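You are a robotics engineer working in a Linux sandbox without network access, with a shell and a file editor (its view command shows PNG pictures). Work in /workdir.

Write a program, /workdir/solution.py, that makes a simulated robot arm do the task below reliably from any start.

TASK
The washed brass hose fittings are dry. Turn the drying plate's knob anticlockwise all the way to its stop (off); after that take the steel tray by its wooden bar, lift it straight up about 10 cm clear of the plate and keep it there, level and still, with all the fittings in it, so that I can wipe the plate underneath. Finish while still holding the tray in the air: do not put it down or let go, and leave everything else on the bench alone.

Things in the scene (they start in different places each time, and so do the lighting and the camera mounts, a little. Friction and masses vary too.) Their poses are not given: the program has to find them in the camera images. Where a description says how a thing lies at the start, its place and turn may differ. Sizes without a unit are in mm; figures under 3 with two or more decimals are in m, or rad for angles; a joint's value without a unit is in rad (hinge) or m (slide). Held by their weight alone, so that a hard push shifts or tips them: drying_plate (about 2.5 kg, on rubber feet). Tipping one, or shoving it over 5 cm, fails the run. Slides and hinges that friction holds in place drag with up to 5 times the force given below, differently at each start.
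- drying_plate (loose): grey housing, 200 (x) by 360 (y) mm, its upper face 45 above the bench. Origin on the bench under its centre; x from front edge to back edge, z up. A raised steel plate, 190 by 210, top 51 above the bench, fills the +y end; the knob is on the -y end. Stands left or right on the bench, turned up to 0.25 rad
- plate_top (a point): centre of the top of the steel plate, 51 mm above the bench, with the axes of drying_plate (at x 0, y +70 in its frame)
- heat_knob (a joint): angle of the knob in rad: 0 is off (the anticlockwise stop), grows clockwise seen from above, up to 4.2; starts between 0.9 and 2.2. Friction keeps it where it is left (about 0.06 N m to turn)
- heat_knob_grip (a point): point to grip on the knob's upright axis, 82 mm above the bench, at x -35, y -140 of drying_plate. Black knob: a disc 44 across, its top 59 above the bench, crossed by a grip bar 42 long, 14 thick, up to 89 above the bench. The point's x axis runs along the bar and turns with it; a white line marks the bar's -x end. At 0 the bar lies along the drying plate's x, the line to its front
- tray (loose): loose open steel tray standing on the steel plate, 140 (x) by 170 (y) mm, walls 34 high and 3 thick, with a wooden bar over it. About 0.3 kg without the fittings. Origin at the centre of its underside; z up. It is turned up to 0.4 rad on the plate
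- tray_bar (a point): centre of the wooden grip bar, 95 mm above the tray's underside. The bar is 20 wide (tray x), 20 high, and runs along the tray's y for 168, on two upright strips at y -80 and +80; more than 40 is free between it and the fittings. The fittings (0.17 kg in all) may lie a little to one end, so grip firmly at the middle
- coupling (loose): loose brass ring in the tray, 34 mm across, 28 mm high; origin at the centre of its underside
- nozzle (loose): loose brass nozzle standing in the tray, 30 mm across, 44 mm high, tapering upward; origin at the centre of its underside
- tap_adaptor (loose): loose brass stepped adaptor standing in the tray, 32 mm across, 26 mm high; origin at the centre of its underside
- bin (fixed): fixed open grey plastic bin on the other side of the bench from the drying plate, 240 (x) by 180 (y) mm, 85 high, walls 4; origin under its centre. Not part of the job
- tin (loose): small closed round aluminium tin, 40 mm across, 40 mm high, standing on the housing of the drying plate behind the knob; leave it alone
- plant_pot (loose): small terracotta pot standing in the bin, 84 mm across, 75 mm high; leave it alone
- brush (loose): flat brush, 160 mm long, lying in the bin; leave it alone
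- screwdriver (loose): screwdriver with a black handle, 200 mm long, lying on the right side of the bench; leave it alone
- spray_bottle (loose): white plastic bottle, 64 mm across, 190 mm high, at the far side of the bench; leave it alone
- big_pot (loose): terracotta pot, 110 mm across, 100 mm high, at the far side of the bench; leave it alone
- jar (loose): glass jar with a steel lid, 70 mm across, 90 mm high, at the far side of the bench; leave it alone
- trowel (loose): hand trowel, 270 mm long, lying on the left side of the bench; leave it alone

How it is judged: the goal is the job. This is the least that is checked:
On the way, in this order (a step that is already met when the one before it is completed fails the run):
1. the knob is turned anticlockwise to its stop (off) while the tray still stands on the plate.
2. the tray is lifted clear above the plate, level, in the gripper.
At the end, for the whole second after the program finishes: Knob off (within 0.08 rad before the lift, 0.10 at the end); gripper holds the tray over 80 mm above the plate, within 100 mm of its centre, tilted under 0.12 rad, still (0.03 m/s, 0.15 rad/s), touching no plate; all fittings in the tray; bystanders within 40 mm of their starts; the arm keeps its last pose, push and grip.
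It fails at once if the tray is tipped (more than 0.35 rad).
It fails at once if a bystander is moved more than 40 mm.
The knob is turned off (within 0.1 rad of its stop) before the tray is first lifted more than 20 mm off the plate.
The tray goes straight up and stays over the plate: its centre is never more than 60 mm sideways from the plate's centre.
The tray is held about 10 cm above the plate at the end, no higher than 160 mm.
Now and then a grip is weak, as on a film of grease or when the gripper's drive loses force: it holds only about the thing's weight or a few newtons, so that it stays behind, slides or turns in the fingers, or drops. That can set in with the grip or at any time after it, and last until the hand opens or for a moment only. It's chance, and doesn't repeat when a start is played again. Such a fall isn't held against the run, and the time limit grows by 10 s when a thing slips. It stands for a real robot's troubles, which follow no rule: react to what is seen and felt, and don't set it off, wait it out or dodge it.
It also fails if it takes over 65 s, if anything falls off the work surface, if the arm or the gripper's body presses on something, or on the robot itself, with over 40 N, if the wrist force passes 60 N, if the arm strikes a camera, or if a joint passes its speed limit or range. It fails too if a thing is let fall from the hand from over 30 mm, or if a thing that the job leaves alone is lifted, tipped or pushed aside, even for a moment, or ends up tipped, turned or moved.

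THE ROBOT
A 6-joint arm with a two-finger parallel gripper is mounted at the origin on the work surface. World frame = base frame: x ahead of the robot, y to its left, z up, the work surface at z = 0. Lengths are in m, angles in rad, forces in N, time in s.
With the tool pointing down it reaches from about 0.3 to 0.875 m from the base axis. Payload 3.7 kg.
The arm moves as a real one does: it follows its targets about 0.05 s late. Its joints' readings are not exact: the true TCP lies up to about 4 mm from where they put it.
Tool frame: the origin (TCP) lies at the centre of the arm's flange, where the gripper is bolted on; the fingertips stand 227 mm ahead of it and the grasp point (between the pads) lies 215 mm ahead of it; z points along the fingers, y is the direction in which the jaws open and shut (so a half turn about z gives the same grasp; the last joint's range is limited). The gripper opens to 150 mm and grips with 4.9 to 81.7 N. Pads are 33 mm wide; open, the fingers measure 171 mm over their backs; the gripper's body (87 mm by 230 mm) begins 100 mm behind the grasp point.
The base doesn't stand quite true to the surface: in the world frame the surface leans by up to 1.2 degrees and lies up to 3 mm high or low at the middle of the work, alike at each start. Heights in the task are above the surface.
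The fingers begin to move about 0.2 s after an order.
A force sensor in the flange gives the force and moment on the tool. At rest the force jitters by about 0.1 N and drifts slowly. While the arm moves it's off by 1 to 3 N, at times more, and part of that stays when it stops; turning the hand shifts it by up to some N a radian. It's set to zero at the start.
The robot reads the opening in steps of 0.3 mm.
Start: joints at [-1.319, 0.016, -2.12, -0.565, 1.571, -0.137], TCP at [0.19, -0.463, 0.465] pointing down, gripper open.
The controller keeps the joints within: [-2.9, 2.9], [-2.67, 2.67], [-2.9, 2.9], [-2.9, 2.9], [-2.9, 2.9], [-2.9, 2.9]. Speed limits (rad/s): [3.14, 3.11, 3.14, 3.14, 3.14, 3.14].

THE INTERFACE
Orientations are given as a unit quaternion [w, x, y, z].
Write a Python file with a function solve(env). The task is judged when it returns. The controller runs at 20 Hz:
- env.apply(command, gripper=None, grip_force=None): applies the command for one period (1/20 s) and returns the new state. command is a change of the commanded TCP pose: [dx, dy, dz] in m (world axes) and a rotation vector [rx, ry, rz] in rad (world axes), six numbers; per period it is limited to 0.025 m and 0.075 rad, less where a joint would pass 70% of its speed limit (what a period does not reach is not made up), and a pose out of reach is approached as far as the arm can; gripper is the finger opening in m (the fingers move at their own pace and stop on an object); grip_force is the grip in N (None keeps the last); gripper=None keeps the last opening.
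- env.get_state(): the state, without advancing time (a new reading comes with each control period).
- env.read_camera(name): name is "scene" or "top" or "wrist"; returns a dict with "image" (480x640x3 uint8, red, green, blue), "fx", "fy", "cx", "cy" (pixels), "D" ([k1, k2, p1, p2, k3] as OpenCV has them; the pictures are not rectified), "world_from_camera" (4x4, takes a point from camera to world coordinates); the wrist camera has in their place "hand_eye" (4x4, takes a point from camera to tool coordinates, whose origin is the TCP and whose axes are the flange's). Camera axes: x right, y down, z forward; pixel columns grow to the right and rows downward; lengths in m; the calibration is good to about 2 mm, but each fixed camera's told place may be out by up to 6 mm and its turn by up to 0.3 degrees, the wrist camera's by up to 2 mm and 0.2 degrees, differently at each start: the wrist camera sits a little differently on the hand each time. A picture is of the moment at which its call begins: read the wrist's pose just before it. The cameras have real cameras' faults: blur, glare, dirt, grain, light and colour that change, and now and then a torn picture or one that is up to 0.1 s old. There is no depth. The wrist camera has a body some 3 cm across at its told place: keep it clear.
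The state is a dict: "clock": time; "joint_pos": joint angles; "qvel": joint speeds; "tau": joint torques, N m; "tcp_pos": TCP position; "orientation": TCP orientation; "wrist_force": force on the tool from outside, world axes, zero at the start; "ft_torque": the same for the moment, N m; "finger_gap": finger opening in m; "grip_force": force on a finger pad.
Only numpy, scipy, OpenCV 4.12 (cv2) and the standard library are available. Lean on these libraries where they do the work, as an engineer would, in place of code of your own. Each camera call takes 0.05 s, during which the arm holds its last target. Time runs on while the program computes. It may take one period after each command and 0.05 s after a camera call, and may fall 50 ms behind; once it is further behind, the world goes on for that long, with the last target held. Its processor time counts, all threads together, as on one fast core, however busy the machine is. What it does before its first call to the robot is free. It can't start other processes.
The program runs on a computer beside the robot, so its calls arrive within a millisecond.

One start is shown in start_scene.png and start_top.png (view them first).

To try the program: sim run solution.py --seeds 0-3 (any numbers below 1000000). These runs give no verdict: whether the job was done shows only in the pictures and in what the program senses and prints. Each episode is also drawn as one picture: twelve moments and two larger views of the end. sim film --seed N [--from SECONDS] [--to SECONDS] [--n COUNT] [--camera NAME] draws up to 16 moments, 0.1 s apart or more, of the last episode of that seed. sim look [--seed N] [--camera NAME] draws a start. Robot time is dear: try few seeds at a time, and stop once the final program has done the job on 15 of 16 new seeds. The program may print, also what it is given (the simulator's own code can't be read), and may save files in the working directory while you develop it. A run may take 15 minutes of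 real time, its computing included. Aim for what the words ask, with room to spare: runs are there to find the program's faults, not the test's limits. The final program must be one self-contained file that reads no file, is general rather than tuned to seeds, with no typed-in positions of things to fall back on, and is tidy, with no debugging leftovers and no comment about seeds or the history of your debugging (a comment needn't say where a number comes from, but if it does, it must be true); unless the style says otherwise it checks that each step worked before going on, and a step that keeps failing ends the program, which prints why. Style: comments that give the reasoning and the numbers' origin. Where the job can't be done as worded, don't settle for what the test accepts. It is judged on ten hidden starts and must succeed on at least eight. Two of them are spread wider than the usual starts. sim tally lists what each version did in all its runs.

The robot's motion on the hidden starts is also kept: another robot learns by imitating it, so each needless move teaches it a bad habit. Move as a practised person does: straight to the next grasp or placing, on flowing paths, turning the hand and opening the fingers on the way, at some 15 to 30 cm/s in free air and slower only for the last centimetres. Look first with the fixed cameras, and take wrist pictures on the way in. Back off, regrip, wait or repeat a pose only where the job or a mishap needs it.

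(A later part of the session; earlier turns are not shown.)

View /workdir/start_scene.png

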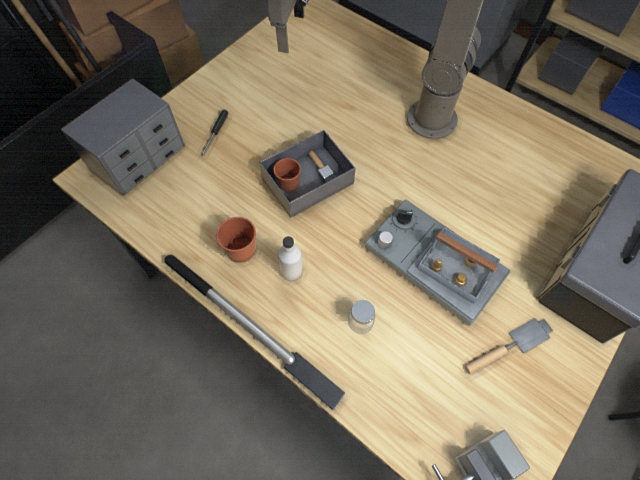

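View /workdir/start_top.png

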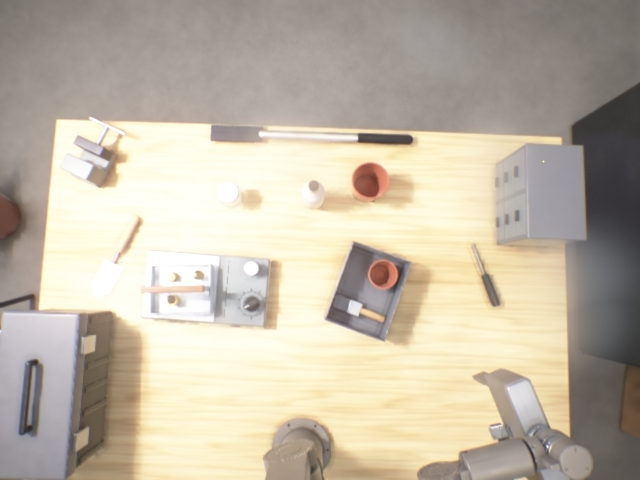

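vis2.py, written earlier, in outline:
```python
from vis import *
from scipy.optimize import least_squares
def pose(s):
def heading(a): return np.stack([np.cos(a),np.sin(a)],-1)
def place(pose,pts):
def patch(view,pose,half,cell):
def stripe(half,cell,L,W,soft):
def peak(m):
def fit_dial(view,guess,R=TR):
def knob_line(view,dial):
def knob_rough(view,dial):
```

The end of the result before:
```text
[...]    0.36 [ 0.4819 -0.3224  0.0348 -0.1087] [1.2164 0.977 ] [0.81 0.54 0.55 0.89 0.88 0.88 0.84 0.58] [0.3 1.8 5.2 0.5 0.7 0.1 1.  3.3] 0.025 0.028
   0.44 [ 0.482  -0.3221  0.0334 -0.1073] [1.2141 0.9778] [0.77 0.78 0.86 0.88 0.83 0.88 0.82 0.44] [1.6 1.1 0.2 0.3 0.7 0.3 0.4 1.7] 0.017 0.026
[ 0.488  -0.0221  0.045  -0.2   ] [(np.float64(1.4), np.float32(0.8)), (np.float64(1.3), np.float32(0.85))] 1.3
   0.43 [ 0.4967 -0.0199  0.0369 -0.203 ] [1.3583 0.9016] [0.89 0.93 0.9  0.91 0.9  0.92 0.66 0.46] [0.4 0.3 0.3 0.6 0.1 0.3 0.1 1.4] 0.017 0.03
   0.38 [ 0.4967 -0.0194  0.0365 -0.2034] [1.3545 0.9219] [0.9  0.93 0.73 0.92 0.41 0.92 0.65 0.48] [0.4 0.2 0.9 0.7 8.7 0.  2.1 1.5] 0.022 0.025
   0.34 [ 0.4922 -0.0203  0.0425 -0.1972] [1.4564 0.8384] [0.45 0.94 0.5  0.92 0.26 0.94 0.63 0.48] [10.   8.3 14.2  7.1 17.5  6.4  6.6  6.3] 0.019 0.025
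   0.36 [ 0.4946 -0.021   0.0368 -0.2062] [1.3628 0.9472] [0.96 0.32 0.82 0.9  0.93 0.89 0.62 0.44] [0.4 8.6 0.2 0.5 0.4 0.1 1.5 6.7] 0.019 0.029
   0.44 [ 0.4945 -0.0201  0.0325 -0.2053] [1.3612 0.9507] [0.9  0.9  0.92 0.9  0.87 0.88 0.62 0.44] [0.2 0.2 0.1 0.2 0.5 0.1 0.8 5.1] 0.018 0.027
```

```bash
cd /workdir; cat > m6.py <<'E'
from vis2 import *
import pickle,glob,time
np.set_printoptions(precision=4,suppress=True,linewidth=170)
for R in (.040,.0405,.041,.0415):
  print(R);sl=[]
  for f in sorted(glob.glob('data/fly_*.pkl')):
    d=pickle.load(open(f,'rb')); x,y,a=d['plate']; g=place(np.array([x,y,0,a]),[-.035,-.14,.045]); g=np.r_[g,a]
    o=[]
    for i in (0,1,3,4):
        s,w=d['w'][i]; v=View(w,pose(s)@w['hand_eye']); r=fit_dial(v,g,R); r=fit_dial(v,r[0],R); o.append(r[0])
    o=np.array(o); print('  ',o.mean(0),(o[:,2]*1e3).round(1),((o[2:,:2].mean(0)-o[:2,:2].mean(0))*1e3).round(1),o[:,3].std().round(4), r[2].round(1)); sl.append((o[0,2]-o[1,2]+o[3,2]-o[2,2])/.13)
  print(np.mean(sl))
E
python3 m6.py
```

```text
0.04
   [ 0.4531 -0.428   0.0516  0.2275] [52.1 52.5 51.9 50.1] [-1.9  1.6] 0.0016 [0.3 1.4 0.1 0.2 0.2 0.2 0.1 1.5]
   [ 0.5462 -0.4365  0.0541  0.0411] [55.5 52.6 53.6 54.5] [0.6 1.6] 0.0007 [0.2 0.1 0.1 0.  0.4 0.3 1.6 0.6]
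   [ 0.5075 -0.0052  0.0527 -0.2389] [53.8 52.5 52.3 52.2] [0.  0.6] 0.0017 [0.2 0.1 0.1 0.1 0.2 0.5 6.4 1.6]
   [ 0.5207 -0.0297  0.0521 -0.2035] [52.9 51.7 51.2 52.7] [-0.1 -0.2] 0.0015 [0.2 0.  0.1 0.1 0.2 0.  0.2 1.2]
   [ 0.4841 -0.3234  0.0489 -0.1059] [50.6 47.4 48.7 48.7] [2.3 1.2] 0.0019 [0.8 0.2 0.8 0.3 0.2 0.2 1.  2.8]
   [ 0.4969 -0.0224  0.0511 -0.206 ] [52.4 50.8 50.  51.3] [1.5 1.6] 0.0012 [0.2 0.1 0.1 0.2 0.2 0.1 1.6 5.6]
0.015031928043313707
0.0405
   [ 0.4524 -0.4277  0.0476  0.2271] [47.9 48.6 48.5 45.4] [-2.5  0.5] 0.0014 [0.2 2.3 0.1 0.2 0.1 0.2 0.1 1.8]
   [ 0.5457 -0.4362  0.0506  0.0411] [51.5 50.3 49.7 50.8] [-0.1  0.9] 0.0004 [0.2 0.1 0.1 0.1 0.4 0.2 0.4 0.7]
   [ 0.5071 -0.0045  0.0483 -0.2394] [48.7 48.3 48.5 47.7] [-1.1 -0.3] 0.0014 [0.3 0.  0.1 0.1 0.2 0.5 1.2 0.7]
   [ 0.5202 -0.0291  0.048  -0.2038] [48.6 47.8 47.8 47.9] [-1.  -0.9] 0.0013 [0.2 0.1 0.  0.2 0.2 0.  0.2 1.2]
   [ 0.4837 -0.3229  0.0459 -0.1066] [47.4 44.8 46.2 45.3] [1.6 0.7] 0.0017 [1.2 0.2 0.7 0.2 0.2 0.1 0.6 2.9]
   [ 0.4966 -0.0218  0.0473 -0.2054] [48.6 47.  46.7 46.8] [0.5 1. ] 0.0017 [0.3 0.1 0.  0.2 0.2 0.1 1.6 5.8]
0.0034683466886529894
0.041
   [ 0.4518 -0.4274  0.0438  0.2272] [43.7 44.9 44.9 41.6] [-3.  -0.5] 0.0013 [0.3 2.3 0.1 0.2 0.2 0.2 0.1 1.4]
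   [ 0.5452 -0.4356  0.0465  0.0418] [47.2 46.7 46.6 45.5] [-1.   0.1] 0.0012 [0.1 0.2 0.1 0.1 0.4 0.2 1.5 0.6]
   [ 0.5067 -0.0039  0.0441 -0.24  ] [44.3 44.8 44.5 42.6] [-2.3 -0.9] 0.0013 [0.3 0.  0.  0.1 0.2 0.5 1.6 0.4]
   [ 0.5198 -0.0286  0.0443 -0.2035] [44.6 44.4 44.6 43.8] [-1.9 -1.6] 0.0007 [0.2 0.1 0.1 0.2 0.2 0.  0.3 1.2]
   [ 0.4832 -0.3225  0.0423 -0.107 ] [43.2 42.7 42.1 41. ] [0.7 0.1] 0.0015 [1.2 0.2 0.4 0.2 0.1 0.1 0.5 2.6]
   [ 0.4963 -0.0212  0.0432 -0.2058] [43.5 43.5 43.1 42.7] [-0.3  0.2] 0.0013 [0.3 0.1 0.1 0.3 0.2 0.1 1.1 6. ]
-0.011510912018087288
0.0415
   [ 0.451  -0.427   0.0394  0.227 ] [39.1 41.5 41.4 35.6] [-3.8 -1.5] 0.0011 [0.1 0.2 0.  0.2 0.1 0.2 0.  1.7]
   [ 0.5446 -0.4351  0.0425  0.0408] [42.7 42.7 43.2 41.3] [-1.6 -0.9] 0.0007 [0.2 0.1 0.1 0.  0.4 0.2 0.4 0.6]
   [ 0.5065 -0.0033  0.0403 -0.2396] [40.4 41.  41.5 38.4] [-3.1 -1.5] 0.0014 [0.3 0.  0.1 0.1 0.2 0.4 1.7 0.6]
   [ 0.5194 -0.028   0.0401 -0.2037] [39.8 40.1 41.2 39.4] [-2.8 -2.4] 0.0008 [0.2 0.1 0.1 0.2 0.2 0.  0.3 1.2]
   [ 0.4828 -0.322   0.0385 -0.1074] [39.7 38.6 39.1 36.6] [-0.  -0.6] 0.0011 [1.2 0.1 0.3 0.1 0.2 0.1 0.4 1.6]
   [ 0.4959 -0.0206  0.0392 -0.205 ] [39.7 39.7 39.1 38.2] [-1.4 -0.5] 0.0018 [0.3 0.1 0.1 0.3 0.2 0.  0.5 6. ]
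-0.02329694557627608
```

```bash
cd /workdir; cat > solution.py <<'E'
"""Turn the drying plate off, then lift the tray by its bar and hold it.

The fixed cameras give the rough layout; wrist pictures taken on the way in fix
each grasp; the knob's stop is felt with the wrist sensor and confirmed by eye;
the held tray is watched for slip, and set down and taken again if it slips.

A pose is (x, y, z, yaw) in the world: every thing here stands upright and the
hand always points down. Units are m, rad, N and s.
"""
from collections import namedtuple

import cv2
import numpy as np
from scipy.optimize import least_squares
from scipy.spatial.transform import Rotation

cv2.setNumThreads(1)    # all threads' time is counted, so more of them gain nothing

# ---- Sizes from the task description ----------------------------------------
DT = 0.05
GRASP_AHEAD = 0.215                     # flange to grasp point
HOUSING_HALF = np.array([0.100, 0.180])
# The "dial" frame is on the knob's axis, in the housing's upper face, with the
# housing's axes. The offsets below are in that frame.
DIAL_IN_HOUSING = np.array([-0.035, -0.140, 0.045])
KNOB_DISC_TOP = 0.059 - 0.045
KNOB_TOP = 0.089 - 0.045
KNOB_THICK = 0.014
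BAR_OVER_PLATE = np.array([0.035, 0.210, 0.051 + 0.095 - 0.045])
BAR_THICK = 0.020
LIFT = 0.100

# ---- Marks on the dial, measured in wrist pictures --------------------------
# Eight ticks 0.6 rad apart span the knob's 4.2 rad, clockwise from the front.
# Their radius is the one at which views from different heights agree.
TICK_TURNS = np.pi - 0.6 * np.arange(8)
TICKS = 0.0406 * np.c_[np.cos(TICK_TURNS), np.sin(TICK_TURNS), np.zeros(8)]

# ---- Choices ----------------------------------------------------------------
FAST, NEAR, SLOW = 0.28, 0.16, 0.07     # m/s: free air, coming down, last 2 cm
TURN_RATE = 1.3                         # rad/s; the controller allows 1.5
WRIST_RANGE = 2.8                       # the last joint ends at 2.9
OPENING = 0.066         # shows the dial between the fingers, yet passes the tin
KNOB_GRIP_HEIGHT = 0.035    # over the dial: the fingertips clear the disc by 9 mm
BAR_GRIP_DEPTH = 0.008  # pads cover the whole bar; tips stay 30 mm off the fittings
KNOB_FORCE = 45.0       # on 33 mm pads, over 1 N m before the jaws are prised apart
BAR_FORCE = 70.0        # firm, as the fittings may lie off centre
STOP_TORQUE = 0.25      # N m above the knob's drag (itself 0.3 at most)
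OFF_WITHIN = 0.06       # the job allows 0.08; the white line is read to about 0.02
BUMP = 12.0             # N; well above the sensor's 1 to 3 N error in motion
TRIES = 4


class Failure(Exception):
    """A step that keeps failing; it ends the program."""


# ---- Geometry ---------------------------------------------------------------
def rot2(angle):
    c, s = np.cos(angle), np.sin(angle)
    return np.array([[c, -s], [s, c]])


def place(pose, points):
    """Take points from the frame `pose` to the world."""
    points = np.asarray(points, float)
    turned = points[..., :2] @ rot2(pose[3]).T
    return np.concatenate([turned, points[..., 2:]], -1) + pose[:3]


def offset(pose, point, turn=0.0):
    """The pose at `point` of the frame `pose`, turned by `turn`."""
    return np.r_[place(pose, point), pose[3] + turn]


def raised(pose, height):
    return pose + [0, 0, height, 0]


def box(xs, ys, zs):
    return np.array([(x, y, z) for x in xs for y in ys for z in zs])


def cylinder(radius, zs):
    turns = np.arange(16) * np.pi / 8
    return np.array([(radius * np.cos(a), radius * np.sin(a), z) for a in turns for z in zs])


# ---- Seeing -----------------------------------------------------------------
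class View:
    """A picture together with the place it was taken from."""

    def __init__(self, shot, world_from_camera):
        self.image = shot["image"]
        self.axes, self.eye = world_from_camera[:3, :3], world_from_camera[:3, 3]
        self.focal = np.array([shot["fx"], shot["fy"]])
        self.centre = np.array([shot["cx"], shot["cy"]])
        self.distortion = np.asarray(shot["D"])

    def project(self, points):
        """Pixels of world points.

        cv2.projectPoints also builds a Jacobian, too slow for whole grids. The
        tangential terms move a pixel by under 0.2 and are left out; the radius
        is capped because the polynomial folds back outside the picture.
        """
        local = (points - self.eye) @ self.axes
        ray = local[..., :2] / local[..., 2:]
        if self.distortion.any():
            k1, k2, _, _, k3 = self.distortion
            r2 = np.minimum((ray * ray).sum(-1, keepdims=True), 0.9)
            ray = ray * (1 + r2 * (k1 + r2 * (k2 + r2 * k3)))
        return ray * self.focal + self.centre

    def plan(self, pose, half, cell):
        """The picture redrawn to scale on the level plane through `pose`.

        Rows run along the pose's x, columns along its y, `half` cells each way.
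        """
        xs, ys = (np.arange(-n, n + 1) * cell for n in half)
        grid = np.stack(np.broadcast_arrays(xs[:, None], ys[None], 0.0), -1)
        pixels = self.project(place(pose, grid)).astype(np.float32)
        return cv2.remap(self.image, pixels, None, cv2.INTER_LINEAR,
                         borderMode=cv2.BORDER_REPLICATE).astype(np.float32)


def brightness(image):
    return image @ np.full(3, 1 / 3, np.float32)


# Colour ratios are little changed by shadows; the +10 tames grain in the dark.
def warmth(image):
    """High on the wooden bench, low on grey things."""
    return np.log(((image[..., 0] + image[..., 1]) / 2 + 10) / (image[..., 2] + 10))


def redness(image):
    """Higher on the tray's bar than on steel or on the bench."""
    return np.log((image[..., 0] + 10) / (image[..., 1] + 10))


def turned(plan, angle):
    """Redraw a plan in axes turned anticlockwise by `angle` about its middle."""
    size = plan.shape[::-1]
    middle = tuple((n - 1) / 2 for n in size)
    return cv2.warpAffine(plan, cv2.getRotationMatrix2D(middle, -np.degrees(angle), 1), size)


def peak(scores):
    """Best score, and its place from the array's middle, refined by parabolas."""
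    index = np.array(np.unravel_index(scores.argmax(), scores.shape))
    where = index - (np.array(scores.shape) - 1) / 2
    for axis, unit in enumerate(np.eye(scores.ndim, dtype=int)):
        if 0 < index[axis] < scores.shape[axis] - 1:
            a, b, c = (scores[tuple(index + k * unit)] for k in (-1, 0, 1))
            where[axis] += (a - c) / (2 * (a - 2 * b + c) - 1e-9)
    return float(scores.max()), where


# What a thing looks like: convex solids (corners, shade) drawn in order on a
# ground of 128, in a window of +-half cells, compared in one colour channel.
Model = namedtuple("Model", "solids half cell blur channel")

TICK = Model([(box((-0.0035, 0.0035), (-0.0012, 0.0012), (0,)), 0)],
             (11, 7), 0.0006, 1.0, brightness)
# The white line is 16 by 3 mm and its middle lies 12 mm from the knob's axis.
LINE_RADIUS = 0.012
LINE = Model([(box((-0.008, 0.008), (-0.0015, 0.0015), (0,)), 255)],
             (15, 9), 0.0006, 1.2, brightness)
# The whole knob, from the centre of its top, as blurred as the top camera sees it.
KNOB = Model([(cylinder(0.022, (-0.040, KNOB_DISC_TOP - KNOB_TOP)), 28),
              (box((-0.021, 0.021), (-0.007, 0.007), (KNOB_DISC_TOP - KNOB_TOP, 0)), 38),
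              (box((-0.020, -0.004), (-0.0015, 0.0015), (0,)), 190)],
             (23, 23), 0.0015, 1.6, brightness)
# The bar's edges are rounded, so its outline is that of a box less than 20 high.
BAR = Model([(box((-0.010, 0.010), (-0.084, 0.084), (-0.007, 0.007)), 255)],
            (13, 68), 0.0015, 0.8, redness)


def draw(model, pose, eye):
    """The model as it would appear from `eye` in a plan through `pose`."""
    fine = 3                                # drawn three times finer, then shrunk
    size = 2 * np.array(model.half) + 1
    canvas = np.full(size * fine, 128, np.uint8)
    eye = np.r_[(eye - pose[:3])[:2] @ rot2(pose[3]), eye[2] - pose[2]]
    for corners, shade in model.solids:
        flat = eye[:2] + (corners - eye)[:, :2] * eye[2] / (eye[2] - corners[:, 2:])
        cells = flat / model.cell * fine + (size * fine - 1) / 2
        cv2.fillConvexPoly(canvas, cv2.convexHull(np.int32(np.rint(cells[:, ::-1]))), shade)
    small = cv2.resize(canvas, tuple(size[::-1]), interpolation=cv2.INTER_AREA)
    return cv2.GaussianBlur(small.astype(np.float32), (0, 0), model.blur)


def match(view, model, guess, reach, turn, turn_step):
    """Search within `reach` and `turn` of a guess; give (pose, correlation).

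    Normalised correlation makes the search blind to exposure and to glare's veil.
    """
    rows, cols = np.array(model.half) + round(reach / model.cell)
    radius = int(np.hypot(rows, cols)) + 1
    plan = model.channel(view.plan(guess, (radius, radius), model.cell))
    steps = round(turn / turn_step)
    scores = []
    for angle in np.arange(-steps, steps + 1) * turn_step:
        window = turned(plan, angle)[radius - rows:radius + rows + 1,
                                     radius - cols:radius + cols + 1]
        template = draw(model, guess + [0, 0, 0, angle], view.eye)
        scores.append(cv2.matchTemplate(window, template, cv2.TM_CCOEFF_NORMED))
    scores = np.array(scores)
    best = scores.max((1, 2))
    score, (step,) = peak(best)
    shift = peak(scores[best.argmax()])[1] * model.cell
    shift = rot2((best.argmax() - steps) * turn_step) @ shift
    return offset(guess, np.r_[shift, 0], step * turn_step), score


def find_dial(views):
    """Rough dial pose from the fixed cameras, or None.

    Looks for a 200 by 360 mm grey-on-wood outline with a dark spot at the knob.
    Each camera's edges are scaled by their own local contrast before they are
    added, so that one dazzled or dirty camera does no harm.
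    """
    cell, half = 0.004, (100, 180)
    middle = np.array([0.52, 0.0, 0.0, 0.0])    # this grid spans the arm's reach
    along_x = along_y = dark = 0
    for view in views:
        # The outline is partly the housing's top and partly its foot.
        colour = cv2.GaussianBlur(warmth(view.plan(raised(middle, 0.03), half, cell)), (0, 0), 1.2)
        dx, dy = np.gradient(colour)
        contrast = np.hypot(dx, dy)
        contrast += cv2.blur(contrast, (25, 25)) + 0.002
        along_x, along_y = along_x + dx / contrast, along_y + dy / contrast
        light = np.log(brightness(view.plan(raised(middle, 0.07), half, cell)) + 10)
        spot = cv2.GaussianBlur(light, (0, 0), 9) - cv2.GaussianBlur(light, (0, 0), 3)
        dark = dark + np.tanh(spot / 0.15)
    # The cameras' told places disagree by some mm.
    along_x, along_y = (cv2.GaussianBlur(g, (0, 0), 1.2) for g in (along_x, along_y))

    hx, hy = np.rint(HOUSING_HALF / cell).astype(int)
    knob = np.rint(DIAL_IN_HOUSING[:2] / cell).astype(int)

    def at(plan, i, j):
        return plan[hx + i:plan.shape[0] - hx + i, hy + j:plan.shape[1] - hy + j]

    best, housing = -np.inf, None
    for yaw in np.arange(-15, 16) * 0.04:       # over twice the stated 0.25 rad
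        c, s = float(np.cos(yaw)), float(np.sin(yaw))
        sides = cv2.blur(turned(c * along_x + s * along_y, yaw), (2 * hy + 1, 1))
        ends = cv2.blur(turned(c * along_y - s * along_x, yaw), (1, 2 * hx + 1))
        score, where = peak(at(sides, hx, 0) - at(sides, -hx, 0) + at(ends, 0, hy)
                            - at(ends, 0, -hy) + 0.5 * at(turned(dark, yaw), *knob))
        if score > best:
            best, housing = score, offset(middle + [0, 0, 0, yaw], np.r_[where * cell, 0])
    # The housing scores about 3 per camera, anything else about half of that.
    return offset(housing, DIAL_IN_HOUSING) if best > 1.8 * len(views) else None


def fit_dial(view, guess):
    """Dial pose from its ticks in a wrist picture, or None.

    The size of the ring of ticks gives its distance, and so the bench's height.
    """
    reach, slack = 40, 7    # cells: the guess may be 20 mm out, a tick 4 mm more
    maps = []
    for tick, angle in zip(TICKS, TICK_TURNS):
        pose = offset(guess, tick, angle)
        plan = brightness(view.plan(pose, np.add(TICK.half, reach), TICK.cell))
        found = cv2.matchTemplate(plan, draw(TICK, pose, view.eye), cv2.TM_CCOEFF_NORMED)
        maps.append(turned(found, -angle))
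    # The ticks vote for one common shift; then each is found near that shift.
    votes = sum(cv2.dilate(np.maximum(m, 0) ** 3, np.ones((9, 9))) for m in maps)
    votes = cv2.blur(votes, (5, 5))[slack:-slack, slack:-slack]
    i, j = np.unravel_index(votes.argmax(), votes.shape)
    scores, shifts = zip(*(peak(m[i:i + 2 * slack + 1, j:j + 2 * slack + 1]) for m in maps))
    shifts = (np.array(shifts) + [i, j] + slack - reach) * TICK.cell
    clear = np.array(scores) > 0.6              # the fingers may hide a tick or two
    if clear.sum() < 4:
        return None
    seen = view.project(place(guess, TICKS + np.c_[shifts, np.zeros(8)]))[clear]
    fit = least_squares(lambda pose: (view.project(place(pose, TICKS[clear])) - seen).ravel(),
                        guess, loss="cauchy", f_scale=0.5, x_scale=[1, 1, 3, 20], max_nfev=20)
    fitting = np.hypot(*fit.fun.reshape(-1, 2).T) < 1.0     # pixels
    return fit.x if fitting.sum() >= 4 else None


def read_knob(view, dial):
    """The knob's angle from off, by the white line in a wrist picture, or None."""
    reach, step = 4, 0.06
    rows, cols = np.add(LINE.half, reach)
    out = round(LINE_RADIUS / LINE.cell)
    radius = out + rows + 2
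    top = raised(dial, KNOB_TOP)
    plan = brightness(view.plan(top, (radius, radius), LINE.cell))
    template = draw(LINE, top, view.eye)
    angles = np.arange(-0.3, 4.3, step)
    scores = []
    for angle in angles:
        window = turned(plan, -angle)[radius - out - rows:radius - out + rows + 1,
                                      radius - cols:radius + cols + 1]
        scores.append(cv2.matchTemplate(window, template, cv2.TM_CCOEFF_NORMED).max())
    score, (where,) = peak(np.array(scores))
    return angles.mean() + where * step if score > 0.65 else None


def guess_knob(top_view, dial):
    """Rough knob angle, so that the hand can turn the right way while it travels."""
    usual = 1.55                                # middle of the stated 0.9 to 2.2
    knob, _ = match(top_view, KNOB, offset(dial, [0, 0, KNOB_TOP], -usual), 0.018, 0.7, 0.1)
    return dial[3] - knob[3]


def find_bar(views, dial):
    """Rough pose of the tray's bar from whichever camera shows it best."""
    centred = offset(dial, BAR_OVER_PLATE)
    found = [match(view, BAR, centred, 0.05, 0.7, 0.07) for view in views]
    bar, score = max(found, key=lambda result: result[1])
    return bar if score > 0.5 else centred


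def fit_bar(view, guess):
    """Pose of the bar in a wrist picture, or None."""
    bar, score = match(view, BAR, guess, 0.024, 0.15, 0.025)
    return bar if score > 0.6 else None


class SlipWatch:
    """Tells whether the tray has moved in the fingers.

    The wrist camera rides with the hand, so a well held tray stays put in its
    pictures. The weight alone (4.6 N) is too near the sensor's error to tell.
    """

    def __init__(self, view, bar):
        # The half of the tray under the camera; the hand hides the other half.
        side = np.sign((view.eye - bar[:3])[:2] @ rot2(bar[3])[:, 1])
        rim = 0.034 - 0.095
        inside = view.project(place(bar, box((-0.066, 0.066), (0, side * 0.081), (rim,))))
        mask = np.zeros(view.image.shape[:2], np.uint8)
        cv2.fillConvexPoly(mask, cv2.convexHull(np.int32(inside)), 255)
        # The fingers and the bar between them say nothing about the tray's swing.
        hidden = view.project(place(bar, box((-0.028, 0.028), (-0.02, side * 0.018), (-0.02, 0.02))))
        cv2.fillConvexPoly(mask, cv2.convexHull(np.int32(hidden)), 0)
        self.detail = self.fine_detail(view)
        self.points = cv2.goodFeaturesToTrack(self.detail, 80, 0.03, 7, mask=mask, blockSize=7)
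        below = np.r_[view.eye[:2], bar[2] + rim]
        self.below = view.project(below)
        self.distance = view.eye[2] - below[2]
        self.pixel = self.distance / view.focal[0]

    @staticmethod
    def fine_detail(view):
        """Local contrast only, since the light on the tray changes as it rises."""
        light = np.log(brightness(view.image.astype(np.float32)) + 10)
        detail = cv2.GaussianBlur(light, (0, 0), 1.2) - cv2.blur(light, (31, 31))
        return np.uint8(128 + 127 * np.tanh(2.5 * detail))

    def movement(self, view):
        """(sink, swing) of the tray in the hand, or None if it can't be followed."""
        if self.points is None:
            return None
        now, found, _ = cv2.calcOpticalFlowPyrLK(self.detail, self.fine_detail(view),
                                                 self.points, None, winSize=(19, 19), maxLevel=3)
        found = found.ravel() == 1
        if found.sum() < 8:
            return None
        motion, agree = cv2.estimateAffinePartial2D(self.points[found], now[found],
                                                    ransacReprojThreshold=1.5)
        if motion is None or agree.sum() < max(8, 0.3 * len(self.points)):
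            return None
        # Sinking shrinks the tray about the point below the camera; swinging shifts it.
        sink = self.distance * (1 / np.hypot(*motion[0, :2]) - 1)
        swing = np.linalg.norm(motion @ np.r_[self.below, 1] - self.below) * self.pixel
        return sink, swing


# ---- Moving -----------------------------------------------------------------
class Arm:
    """Moves the grasp point by smooth strokes that add up.

    A new stroke is laid over what is left of the earlier ones, so corners are
    rounded and a correction from a picture needs no stop.
    """

    def __init__(self, env):
        self.env = env
        self.state = env.get_state()
        flange = self.flange()
        yaw = np.arctan2(flange[1, 0], flange[0, 0])
        self.pose = np.r_[flange[:3, 3] - [0, 0, GRASP_AHEAD], yaw]     # as commanded
        self.steps = np.zeros((0, 4))
        self.jaws = {}
        # With the hand down, last joint = first joint - yaw + a constant, and the
        # arm's plane passes the base axis at a fixed distance. The start gives both.
        joints = self.state["joint_pos"]
        self.wrist_zero = joints[5] - joints[0] + yaw
        self.sideways = self.pose[:2] @ rot2(joints[0])[:, 1]

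    def flange(self):
        w, x, y, z = self.state["orientation"]
        frame = np.eye(4)
        frame[:3, :3] = Rotation.from_quat([x, y, z, w]).as_matrix()
        frame[:3, 3] = self.state["tcp_pos"]
        return frame

    @property
    def goal(self):
        return self.pose + self.steps.sum(0)

    @property
    def force(self):
        return np.array(self.state["wrist_force"])

    @property
    def gap(self):
        return self.state["finger_gap"]

    def aligned(self, pose, then_turn=0.0):
        """`pose` or its half turn, whichever is nearer and suits the last joint."""
        base = np.arctan2(pose[1], pose[0]) - np.arcsin(self.sideways / np.hypot(*pose[:2]))

        def cost(yaw):
            joint = base + self.wrist_zero - np.array([yaw, yaw + then_turn])
            return max(np.abs(joint).max(), WRIST_RANGE), abs(yaw - self.goal[3])

        return np.r_[pose[:3], min(pose[3] + np.pi * np.arange(-2, 3), key=cost)]

    def head(self, goal, speed, overlap=None, ramp=0.3):
        """Add a stroke to `goal`: now, or `overlap` s before the earlier ones end."""
        change = goal - self.goal
        cruise = max(np.linalg.norm(change[:3]) / speed, abs(change[3]) / TURN_RATE)
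        count = int(np.ceil((max(cruise, ramp) + ramp) / DT))
        times = (np.arange(count) + 0.5) * DT
        pace = np.sin(np.pi / 2 * np.minimum(np.minimum(times, times[::-1]) / ramp, 1)) ** 2
        start = 0 if overlap is None else max(0, len(self.steps) - round(overlap / DT))
        self.steps = np.pad(self.steps, ((0, max(0, start + count - len(self.steps))), (0, 0)))
        self.steps[start:start + count] += np.outer(pace / pace.sum(), change)

    def halt(self):
        self.steps = self.steps[:0]

    def grip(self, opening, force=None):
        """Order the fingers; the order goes out with the next step."""
        self.jaws = {"gripper": opening, "grip_force": force}

    def step(self, extra=0.0):
        """Run one control period of the strokes, plus a nudge."""
        wanted = self.steps[:1].sum(0) + extra
        self.steps = self.steps[1:]
        # The controller drops what passes its limits, so keep that for later.
        step = wanted / max(1.0, np.linalg.norm(wanted[:3]) / 0.022, abs(wanted[3]) / 0.074)
        if (step != wanted).any():
            self.steps = self.steps if len(self.steps) else np.zeros((1, 4))
            self.steps[0] += wanted - step
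        self.pose = self.pose + step
        self.state = self.env.apply(np.r_[step[:3], 0, 0, step[3]], **self.jaws)
        self.jaws = {}

    def run(self, leave=0.0, until=lambda: False):
        """Move until `leave` s of strokes remain; True if `until` came true first."""
        while len(self.steps) > round(leave / DT):
            self.step()
            if until():
                return True
        return False

    def wait(self, seconds, until=lambda: False):
        """Carry on for `seconds`, moving or not; True if `until` came true first."""
        for _ in range(round(seconds / DT)):
            self.step()
            if until():
                return True
        return False

    def look(self):
        self.state = self.env.get_state()
        shot = self.env.read_camera("wrist")
        return View(shot, self.flange() @ np.asarray(shot["hand_eye"]))

    def fixed_views(self):
        shots = [self.env.read_camera(name) for name in ("top", "scene")]
        return [View(shot, np.asarray(shot["world_from_camera"])) for shot in shots]

    def give_way(self, rest):
        """A nudge that yields to a push from outside, `rest` being the free reading.

        The first 3 N may be the sensor's own error and are ignored.
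        """
        push = self.force - rest
        size = np.linalg.norm(push)
        nudge = min(max(size - 3.0, 0.0) * 3e-5, 0.001)
        return np.r_[push / max(size, 1e-6) * nudge, 0]


# ---- The job ----------------------------------------------------------------
def approach(arm, sight, grasp, height):
    """Come down over a grasp from `height` above it, correcting it by eye.

    `sight(view)` gives the grasp as seen in a picture, or None. A picture may
    be torn or stale, so two must agree. Returns the grasp, or None.
    """
    wait_at = 0.6 * height      # the marks are still in view and the tips still clear
    arm.head(raised(grasp, wait_at), SLOW, overlap=0.3)
    arm.run(until=lambda: np.hypot(*(arm.pose - grasp)[:2]) < 0.004
            and abs(arm.pose[3] - grasp[3]) < 0.05)
    earlier = []
    for _ in range(6):
        seen = sight(arm.look())
        if seen is not None:
            seen[3] -= np.pi * round((seen[3] - grasp[3]) / np.pi)
            for other in earlier:
                if np.hypot(*(seen - other)[:2]) < 0.003 and abs(seen[3] - other[3]) < 0.05:
                    # On the way down a stale picture makes a thing seem too low.
                    return np.r_[seen[:2], max(seen[2], other[2]), seen[3]]
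            earlier.append(seen)
            arm.head(raised(seen, wait_at), NEAR, ramp=0.2)
        arm.wait(0.2)
    return None


def take(arm, grasp, thickness, force):
    """Go down to `grasp` and close; give the free force reading, or None on a miss."""
    arm.head(raised(grasp, 0.02), NEAR, ramp=0.2)
    arm.head(grasp, SLOW, overlap=0.2, ramp=0.2)
    arm.grip(thickness + 0.026)                 # 13 mm to spare on each side
    rest = arm.force

    def bumped():
        return arm.force[2] - rest[2] > BUMP

    # The fingers start 0.2 s after their order, just as the hand arrives.
    bump = arm.run(leave=0.15, until=bumped)
    if not bump:
        arm.grip(0.0, force)
        bump = arm.wait(0.25, until=bumped)
    if bump:
        arm.halt()
        return None
    rest = arm.force
    for _ in range(20):
        before = arm.gap
        arm.step(arm.give_way(rest))            # lets the hand centre itself
        if arm.gap < thickness + 0.003 and before - arm.gap < 0.0005 \
                and arm.state["grip_force"] > 0.7 * force:
            break
    return rest if abs(arm.gap - thickness) < 0.003 else None


def let_go(arm, thickness):
    """Open, and return as soon as the pads are free."""
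    arm.grip(OPENING)
    if not arm.wait(2.0, until=lambda: arm.gap > thickness + 0.006):
        raise Failure("the fingers do not open")


def turn_to_stop(arm, angle, rest):
    """Turn the held knob anticlockwise by about `angle`; True if the stop is felt."""
    stop = arm.pose[3] + angle
    creep = 0.3                                 # rad/s, for the last 0.1 rad
    held = arm.gap
    # The creep runs under the main stroke, which ends 0.1 rad short of the stop.
    main = max(0.0, angle - 0.1 - creep * 0.3)
    arm.head(arm.pose + [0, 0, 0, main], FAST)
    torques = []
    while arm.pose[3] < stop + 0.2:
        nudge = arm.give_way(rest)
        nudge[3] = creep * DT * np.clip((6 - len(arm.steps)) / 4, 0, 1)
        arm.step(nudge)
        torques.append(-arm.state["ft_torque"][2])
        # Close to the stop there may be no free run from which to learn the drag.
        drag = np.median(torques[2:]) if len(torques) > 8 else 0.3
        if torques[-1] > drag + STOP_TORQUE or arm.gap > held + 0.003:
            break
    arm.halt()
    return arm.gap <= held + 0.003 and abs(arm.pose[3] - stop) < 0.2


class Job:
    def __init__(self, env):
        self.arm = Arm(env)
        self.dial = self.angle = self.bar = None

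    def survey(self):
        for _ in range(TRIES):
            views = self.arm.fixed_views()
            self.dial = find_dial(views)
            if self.dial is not None:
                self.angle = guess_knob(views[0], self.dial)
                self.bar = find_bar(views, self.dial)
                return
        raise Failure("the drying plate is not seen by the fixed cameras")

    def knob_grasp(self):
        """The jaws shut along the hand's y, so its x lies along the knob's bar."""
        return offset(self.dial, [0, 0, KNOB_GRIP_HEIGHT], -self.angle)

    def sight_knob(self, view):
        dial = fit_dial(view, self.dial)
        angle = None if dial is None else read_knob(view, dial)
        if angle is None:
            return None
        self.dial, self.angle = dial, angle
        return self.knob_grasp()

    def bar_grasp(self):
        return offset(self.bar, [0, 0, -BAR_GRIP_DEPTH], np.pi / 2)

    def sight_bar(self, view):
        bar = fit_bar(view, self.bar)
        if bar is None:
            return None
        self.bar = bar
        return self.bar_grasp()

    def switch_off(self):
        arm = self.arm
        height = 0.125      # the whole ring of ticks shows beyond the fingertips
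        arm.grip(OPENING)
        for attempt in range(TRIES):
            grasp = arm.aligned(self.knob_grasp(), then_turn=self.angle + 0.1)
            # A second look is taken from higher up, in case a smear hid the dial.
            arm.head(raised(grasp, height + 0.02 * attempt), FAST)
            grasp = approach(arm, self.sight_knob, grasp, height + 0.02 * attempt)
            if grasp is None:
                print("the knob is not seen clearly")
                continue
            self.dial[2] = grasp[2] - KNOB_GRIP_HEIGHT
            rest = take(arm, grasp, KNOB_THICK, KNOB_FORCE)
            felt = rest is not None and turn_to_stop(arm, self.angle, rest)
            let_go(arm, KNOB_THICK)
            # Straight up, high enough to cross the tray's bar, checking on the way.
            arm.head(raised(arm.pose, height + 0.015), FAST)
            arm.run(until=lambda: arm.pose[2] > grasp[2] + 0.07)
            if self.knob_is_off(felt):
                return
            print("the knob is not off yet")
        raise Failure("the knob could not be turned off")

    def knob_is_off(self, felt):
        """Go by the white line; by the stop that was felt if it can't be read."""
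        dial = self.dial
        for _ in range(3):
            seen = self.sight_knob(self.arm.look()) is not None
            self.dial[2] = dial[2]      # heights from a fast rising camera are poor
            if seen and self.angle < OFF_WITHIN:
                return True
            self.arm.wait(0.15)
        return felt and not seen

    def lift_tray(self):
        arm = self.arm
        height = 0.11       # both ends of the bar show
        self.bar[2] = self.dial[2] + BAR_OVER_PLATE[2]
        for _ in range(TRIES):
            grasp = arm.aligned(self.bar_grasp())
            arm.head(raised(grasp, height), FAST)
            grasp = approach(arm, self.sight_bar, grasp, height)
            if grasp is None:
                print("the tray's bar is not seen clearly")
            else:
                rest = take(arm, grasp, BAR_THICK, BAR_FORCE)
                if rest is None:
                    print("the grip on the bar missed")
                elif self.raise_tray():
                    return
                else:
                    print("the tray slipped")
                    self.set_down(grasp, rest)
                let_go(arm, BAR_THICK)
            # The tray may have shifted, so look for it afresh from above.
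            arm.head(np.r_[arm.goal[:2], self.bar[2] + height, arm.goal[3]], FAST)
            arm.run(leave=0.1)
            self.bar = find_bar([arm.look()], self.dial)
        raise Failure("the tray could not be lifted")

    def raise_tray(self):
        """Lift straight up; True if the tray is then still firmly in the hand."""
        arm = self.arm
        watch = SlipWatch(arm.look(), self.bar)
        held = arm.gap

        def loose():
            return abs(arm.gap - held) > 0.003 or arm.state["grip_force"] < 0.4 * BAR_FORCE

        def slipped():
            # Either limit is passed by a tilt of about 0.05 rad. A torn picture can
            # look like a slip, so it takes two in a row.
            for _ in range(2):
                moved = watch.movement(arm.look())
                if moved is not None and abs(moved[0]) < 0.005 and moved[1] < 0.003:
                    return False
            return True

        start = arm.pose[2]
        arm.head(raised(arm.pose, LIFT + 0.002), 0.13, ramp=0.4)    # gently: loose parts
        return not (arm.run(until=loose) or arm.wait(0.15, until=loose) or slipped())

    def set_down(self, grasp, rest):
        """Lower a slipping tray until the plate bears it, so that it isn't dropped."""
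        arm = self.arm
        arm.halt()
        if arm.gap < BAR_THICK / 2:             # it has left the hand already
            return
        arm.head(np.r_[arm.pose[:2], grasp[2], arm.pose[3]], SLOW)
        arm.run(until=lambda: arm.force[2] - rest[2] > 6.0 or arm.gap < BAR_THICK / 2)
        arm.halt()


def solve(env):
    job = Job(env)
    try:
        job.survey()
        job.switch_off()
        job.lift_tray()
    except Failure as failure:
        print("Stopped:", failure)
    else:
        print("The knob is off and the tray is held above the plate.")
E
cat > harness.py <<'E'

import pickle, time, os
_solve = solve
EV = []
class Rec:
    def __init__(s, env): s.env=env; s.log=[]; s.shots=[]
    def get_state(s): return s.env.get_state()
    def apply(s, c, gripper=None, grip_force=None):
        if 'HOOK' in globals(): gripper, grip_force = HOOK(s, gripper, grip_force)
        st=s.env.apply(c, gripper=gripper, grip_force=grip_force); s.log.append((np.array(c),gripper,st)); return st
    def read_camera(s, n):
        st=s.env.get_state(); w=s.env.read_camera(n); s.shots.append((n,st,w)); return w
def trace(obj, name):
    f = obj[name] if isinstance(obj, dict) else getattr(obj, name)
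    def g(*a, **k):
        r=f(*a, **k); print('  %.2f'%REC.env.get_state()['clock'], name, np.array(r) if r is not None else None); return r
    obj.__setitem__(name, g) if isinstance(obj, dict) else setattr(obj, name, g)
def solve(env):
    global REC
    np.set_printoptions(precision=4, suppress=True, linewidth=170)
    REC=Rec(env)
    for n in 'find_dial guess_knob find_bar fit_dial read_knob fit_bar take turn_to_stop'.split(): trace(globals(), n)
    trace(SlipWatch,'movement')
    try: _solve(REC)
    finally:
        name='/workdir/data/run_%d.pkl'%(time.time_ns()//10**6%10**9); print(name)
        pickle.dump((REC.log,REC.shots),open(name,'wb'))
E
cat > t1.py <<'E'
from solution import *
import pickle,glob,time
np.set_printoptions(precision=4,suppress=True,linewidth=170)
def pose(s):
    T=np.eye(4); w,x,y,z=s['orientation']; T[:3,:3]=Rotation.from_quat([x,y,z,w]).as_matrix(); T[:3,3]=s['tcp_pos']; return T
for f in sorted(glob.glob('data/fly_*.pkl')+glob.glob('data/start_*.pkl')):
    d=pickle.load(open(f,'rb')); vs=[View(d[c],d[c]['world_from_camera']) for c in('top','scene')]
    t=time.time(); g=find_dial(vs); a=guess_knob(vs[0],g); b=find_bar(vs,g); print(g,round(a,2),b,round(time.time()-t,3),[round(match(v,BAR,offset(g,BAR_OVER_PLATE),.05,.7,.07)[1],2) for v in vs])
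    if 'w' not in d: continue
    for i,(s,w) in enumerate(d['w']):
        v=View(w,pose(s)@w['hand_eye']); t=time.time()
        if i in(0,1,4): r=fit_dial(v,g); print('   ',r,r is not None and read_knob(v,r),round(time.time()-t,3))
        if i>4: print('   bar',*match(v,BAR,b,.024,.15,.025),round(time.time()-t,3))
E
python3 t1.py
```

```text
[ 0.4519 -0.4226  0.045   0.24  ] 2.04 [ 0.4198 -0.2013  0.146   0.0881] 0.288 [0.94, 0.91]
    [ 0.4534 -0.4275  0.0458  0.2268] 2.0128300505876537 0.05
    [ 0.4535 -0.4276  0.0467  0.226 ] 2.005343787074089 0.046
    [ 0.4506 -0.4273  0.0432  0.2294] 2.011929416656494 0.048
   bar [ 0.427  -0.2107  0.146   0.0875] 0.911507248878479 0.023
   bar [ 0.427  -0.2107  0.146   0.0918] 0.8983186483383179 0.023
[ 0.5419 -0.4388  0.045   0.04  ] 1.4 [ 0.5593 -0.2299  0.146  -0.0153] 0.219 [0.92, 0.9]
    [ 0.5459 -0.4366  0.051   0.0419] 1.4063735425472257 0.048
    [ 0.5457 -0.4363  0.0491  0.0422] 1.409130190014839 0.047
    [ 0.5456 -0.4358  0.0497  0.043 ] 1.415359114408493 0.047
   bar [ 0.5612 -0.2258  0.146  -0.0237] 0.8927972316741943 0.027
   bar [ 0.561  -0.2255  0.146  -0.0173] 0.9043959975242615 0.032
[ 0.5007 -0.005   0.045  -0.24  ] 1.66 [0.5907 0.1961 0.146  0.0446] 0.202 [0.83, 0.94]
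    [ 0.5078 -0.004   0.0468 -0.2392] 1.9383749306201932 0.05
    [ 0.5077 -0.0041  0.0476 -0.2385] 1.9576112079620358 0.053
    [ 0.5064 -0.0042  0.0465 -0.2377] 1.9465432351827618 0.049
   bar [0.6022 0.198  0.146  0.0405] 0.9240778088569641 0.024
   bar [0.6023 0.1981 0.146  0.0453] 0.9036604762077332 0.021
[ 0.5202 -0.0247  0.045  -0.2   ] 1.72 [ 0.5994  0.1791  0.146  -0.2707] 0.199 [0.84, 0.84]
    [ 0.5207 -0.0285  0.047  -0.2029] 1.9059842428565024 0.047
    [ 0.5208 -0.0283  0.0465 -0.2042] 1.9074482533335684 0.048
    [ 0.5195 -0.0294  0.0468 -0.2035] 1.9218156395852564 0.044
   bar [ 0.5998  0.1737  0.146  -0.2607] 0.8757362961769104 0.024
   bar [ 0.5995  0.1733  0.146  -0.2566] 0.9215852618217468 0.023
[ 0.4773 -0.3228  0.045  -0.12  ] 1.41 [ 0.5481 -0.113   0.146  -0.1673] 0.198 [0.88, 0.83]
    [ 0.4829 -0.3234  0.0461 -0.1057] 1.1944446730613705 0.045
    [ 0.4834 -0.322   0.0409 -0.1009] 1.2190110611915586 0.046
    [ 0.484  -0.3228  0.0428 -0.1044] 1.216047796010971 0.049
   bar [ 0.5516 -0.1136  0.146  -0.1562] 0.8877808451652527 0.021
   bar [ 0.5512 -0.1143  0.146  -0.1519] 0.8896234035491943 0.021
[ 0.4891 -0.022   0.045  -0.2   ] 1.45 [ 0.5679  0.1883  0.146  -0.2655] 0.196 [0.79, 0.91]
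    [ 0.4964 -0.0222  0.0472 -0.2048] 1.371248682439327 0.043
    [ 0.4965 -0.0221  0.0461 -0.2073] 1.3542961889505385 0.043
    [ 0.4966 -0.0214  0.0454 -0.2064] 1.3776892787218091 0.042
   bar [ 0.5755  0.1876  0.146  -0.2651] 0.9497207403182983 0.022
   bar [ 0.5753  0.1873  0.146  -0.2615] 0.9064732193946838 0.022
[ 0.4519 -0.4226  0.045   0.24  ] 2.04 [ 0.4198 -0.2013  0.146   0.0881] 0.198 [0.94, 0.91]
[ 0.5202 -0.0247  0.045  -0.2   ] 1.72 [ 0.5994  0.1791  0.146  -0.2707] 0.2 [0.84, 0.84]
[ 0.5419 -0.4388  0.045   0.04  ] 1.4 [ 0.5593 -0.2299  0.146  -0.0153] 0.196 [0.92, 0.9]
[ 0.5007 -0.005   0.045  -0.24  ] 1.66 [0.5907 0.1961 0.146  0.0446] 0.175 [0.83, 0.94]
[ 0.4773 -0.3228  0.045  -0.12  ] 1.41 [ 0.5481 -0.113   0.146  -0.1673] 0.22 [0.88, 0.83]
[ 0.4891 -0.022   0.045  -0.2   ] 1.45 [ 0.5679  0.1883  0.146  -0.2655] 0.188 [0.79, 0.91]
[ 0.504  -0.0101  0.045  -0.04  ] 1.05 [ 0.5425  0.1909  0.146  -0.4562] 0.185 [0.91, 0.92]
[ 0.3846 -0.3419  0.045  -0.12  ] 1.34 [ 0.4436 -0.1357  0.146  -0.3246] 0.224 [0.87, 0.92]
[ 0.4807 -0.2673  0.045   0.12  ] 1.23 [ 0.4887 -0.0573  0.146  -0.2656] 0.232 [0.91, 0.89]
[0.4444 0.1913 0.045  0.16  ] 1.7 [ 0.4524  0.3986  0.146  -0.1163] 0.19 [0.88, 0.93]
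[ 0.5119 -0.0143  0.045  -0.16  ] 1.71 [ 0.5942  0.1973  0.146  -0.1166] 0.183 [0.87, 0.93]
[ 0.4709  0.0775  0.045  -0.24  ] 1.54 [ 0.5584  0.2704  0.146  -0.1022] 0.175 [0.56, 0.94]
```

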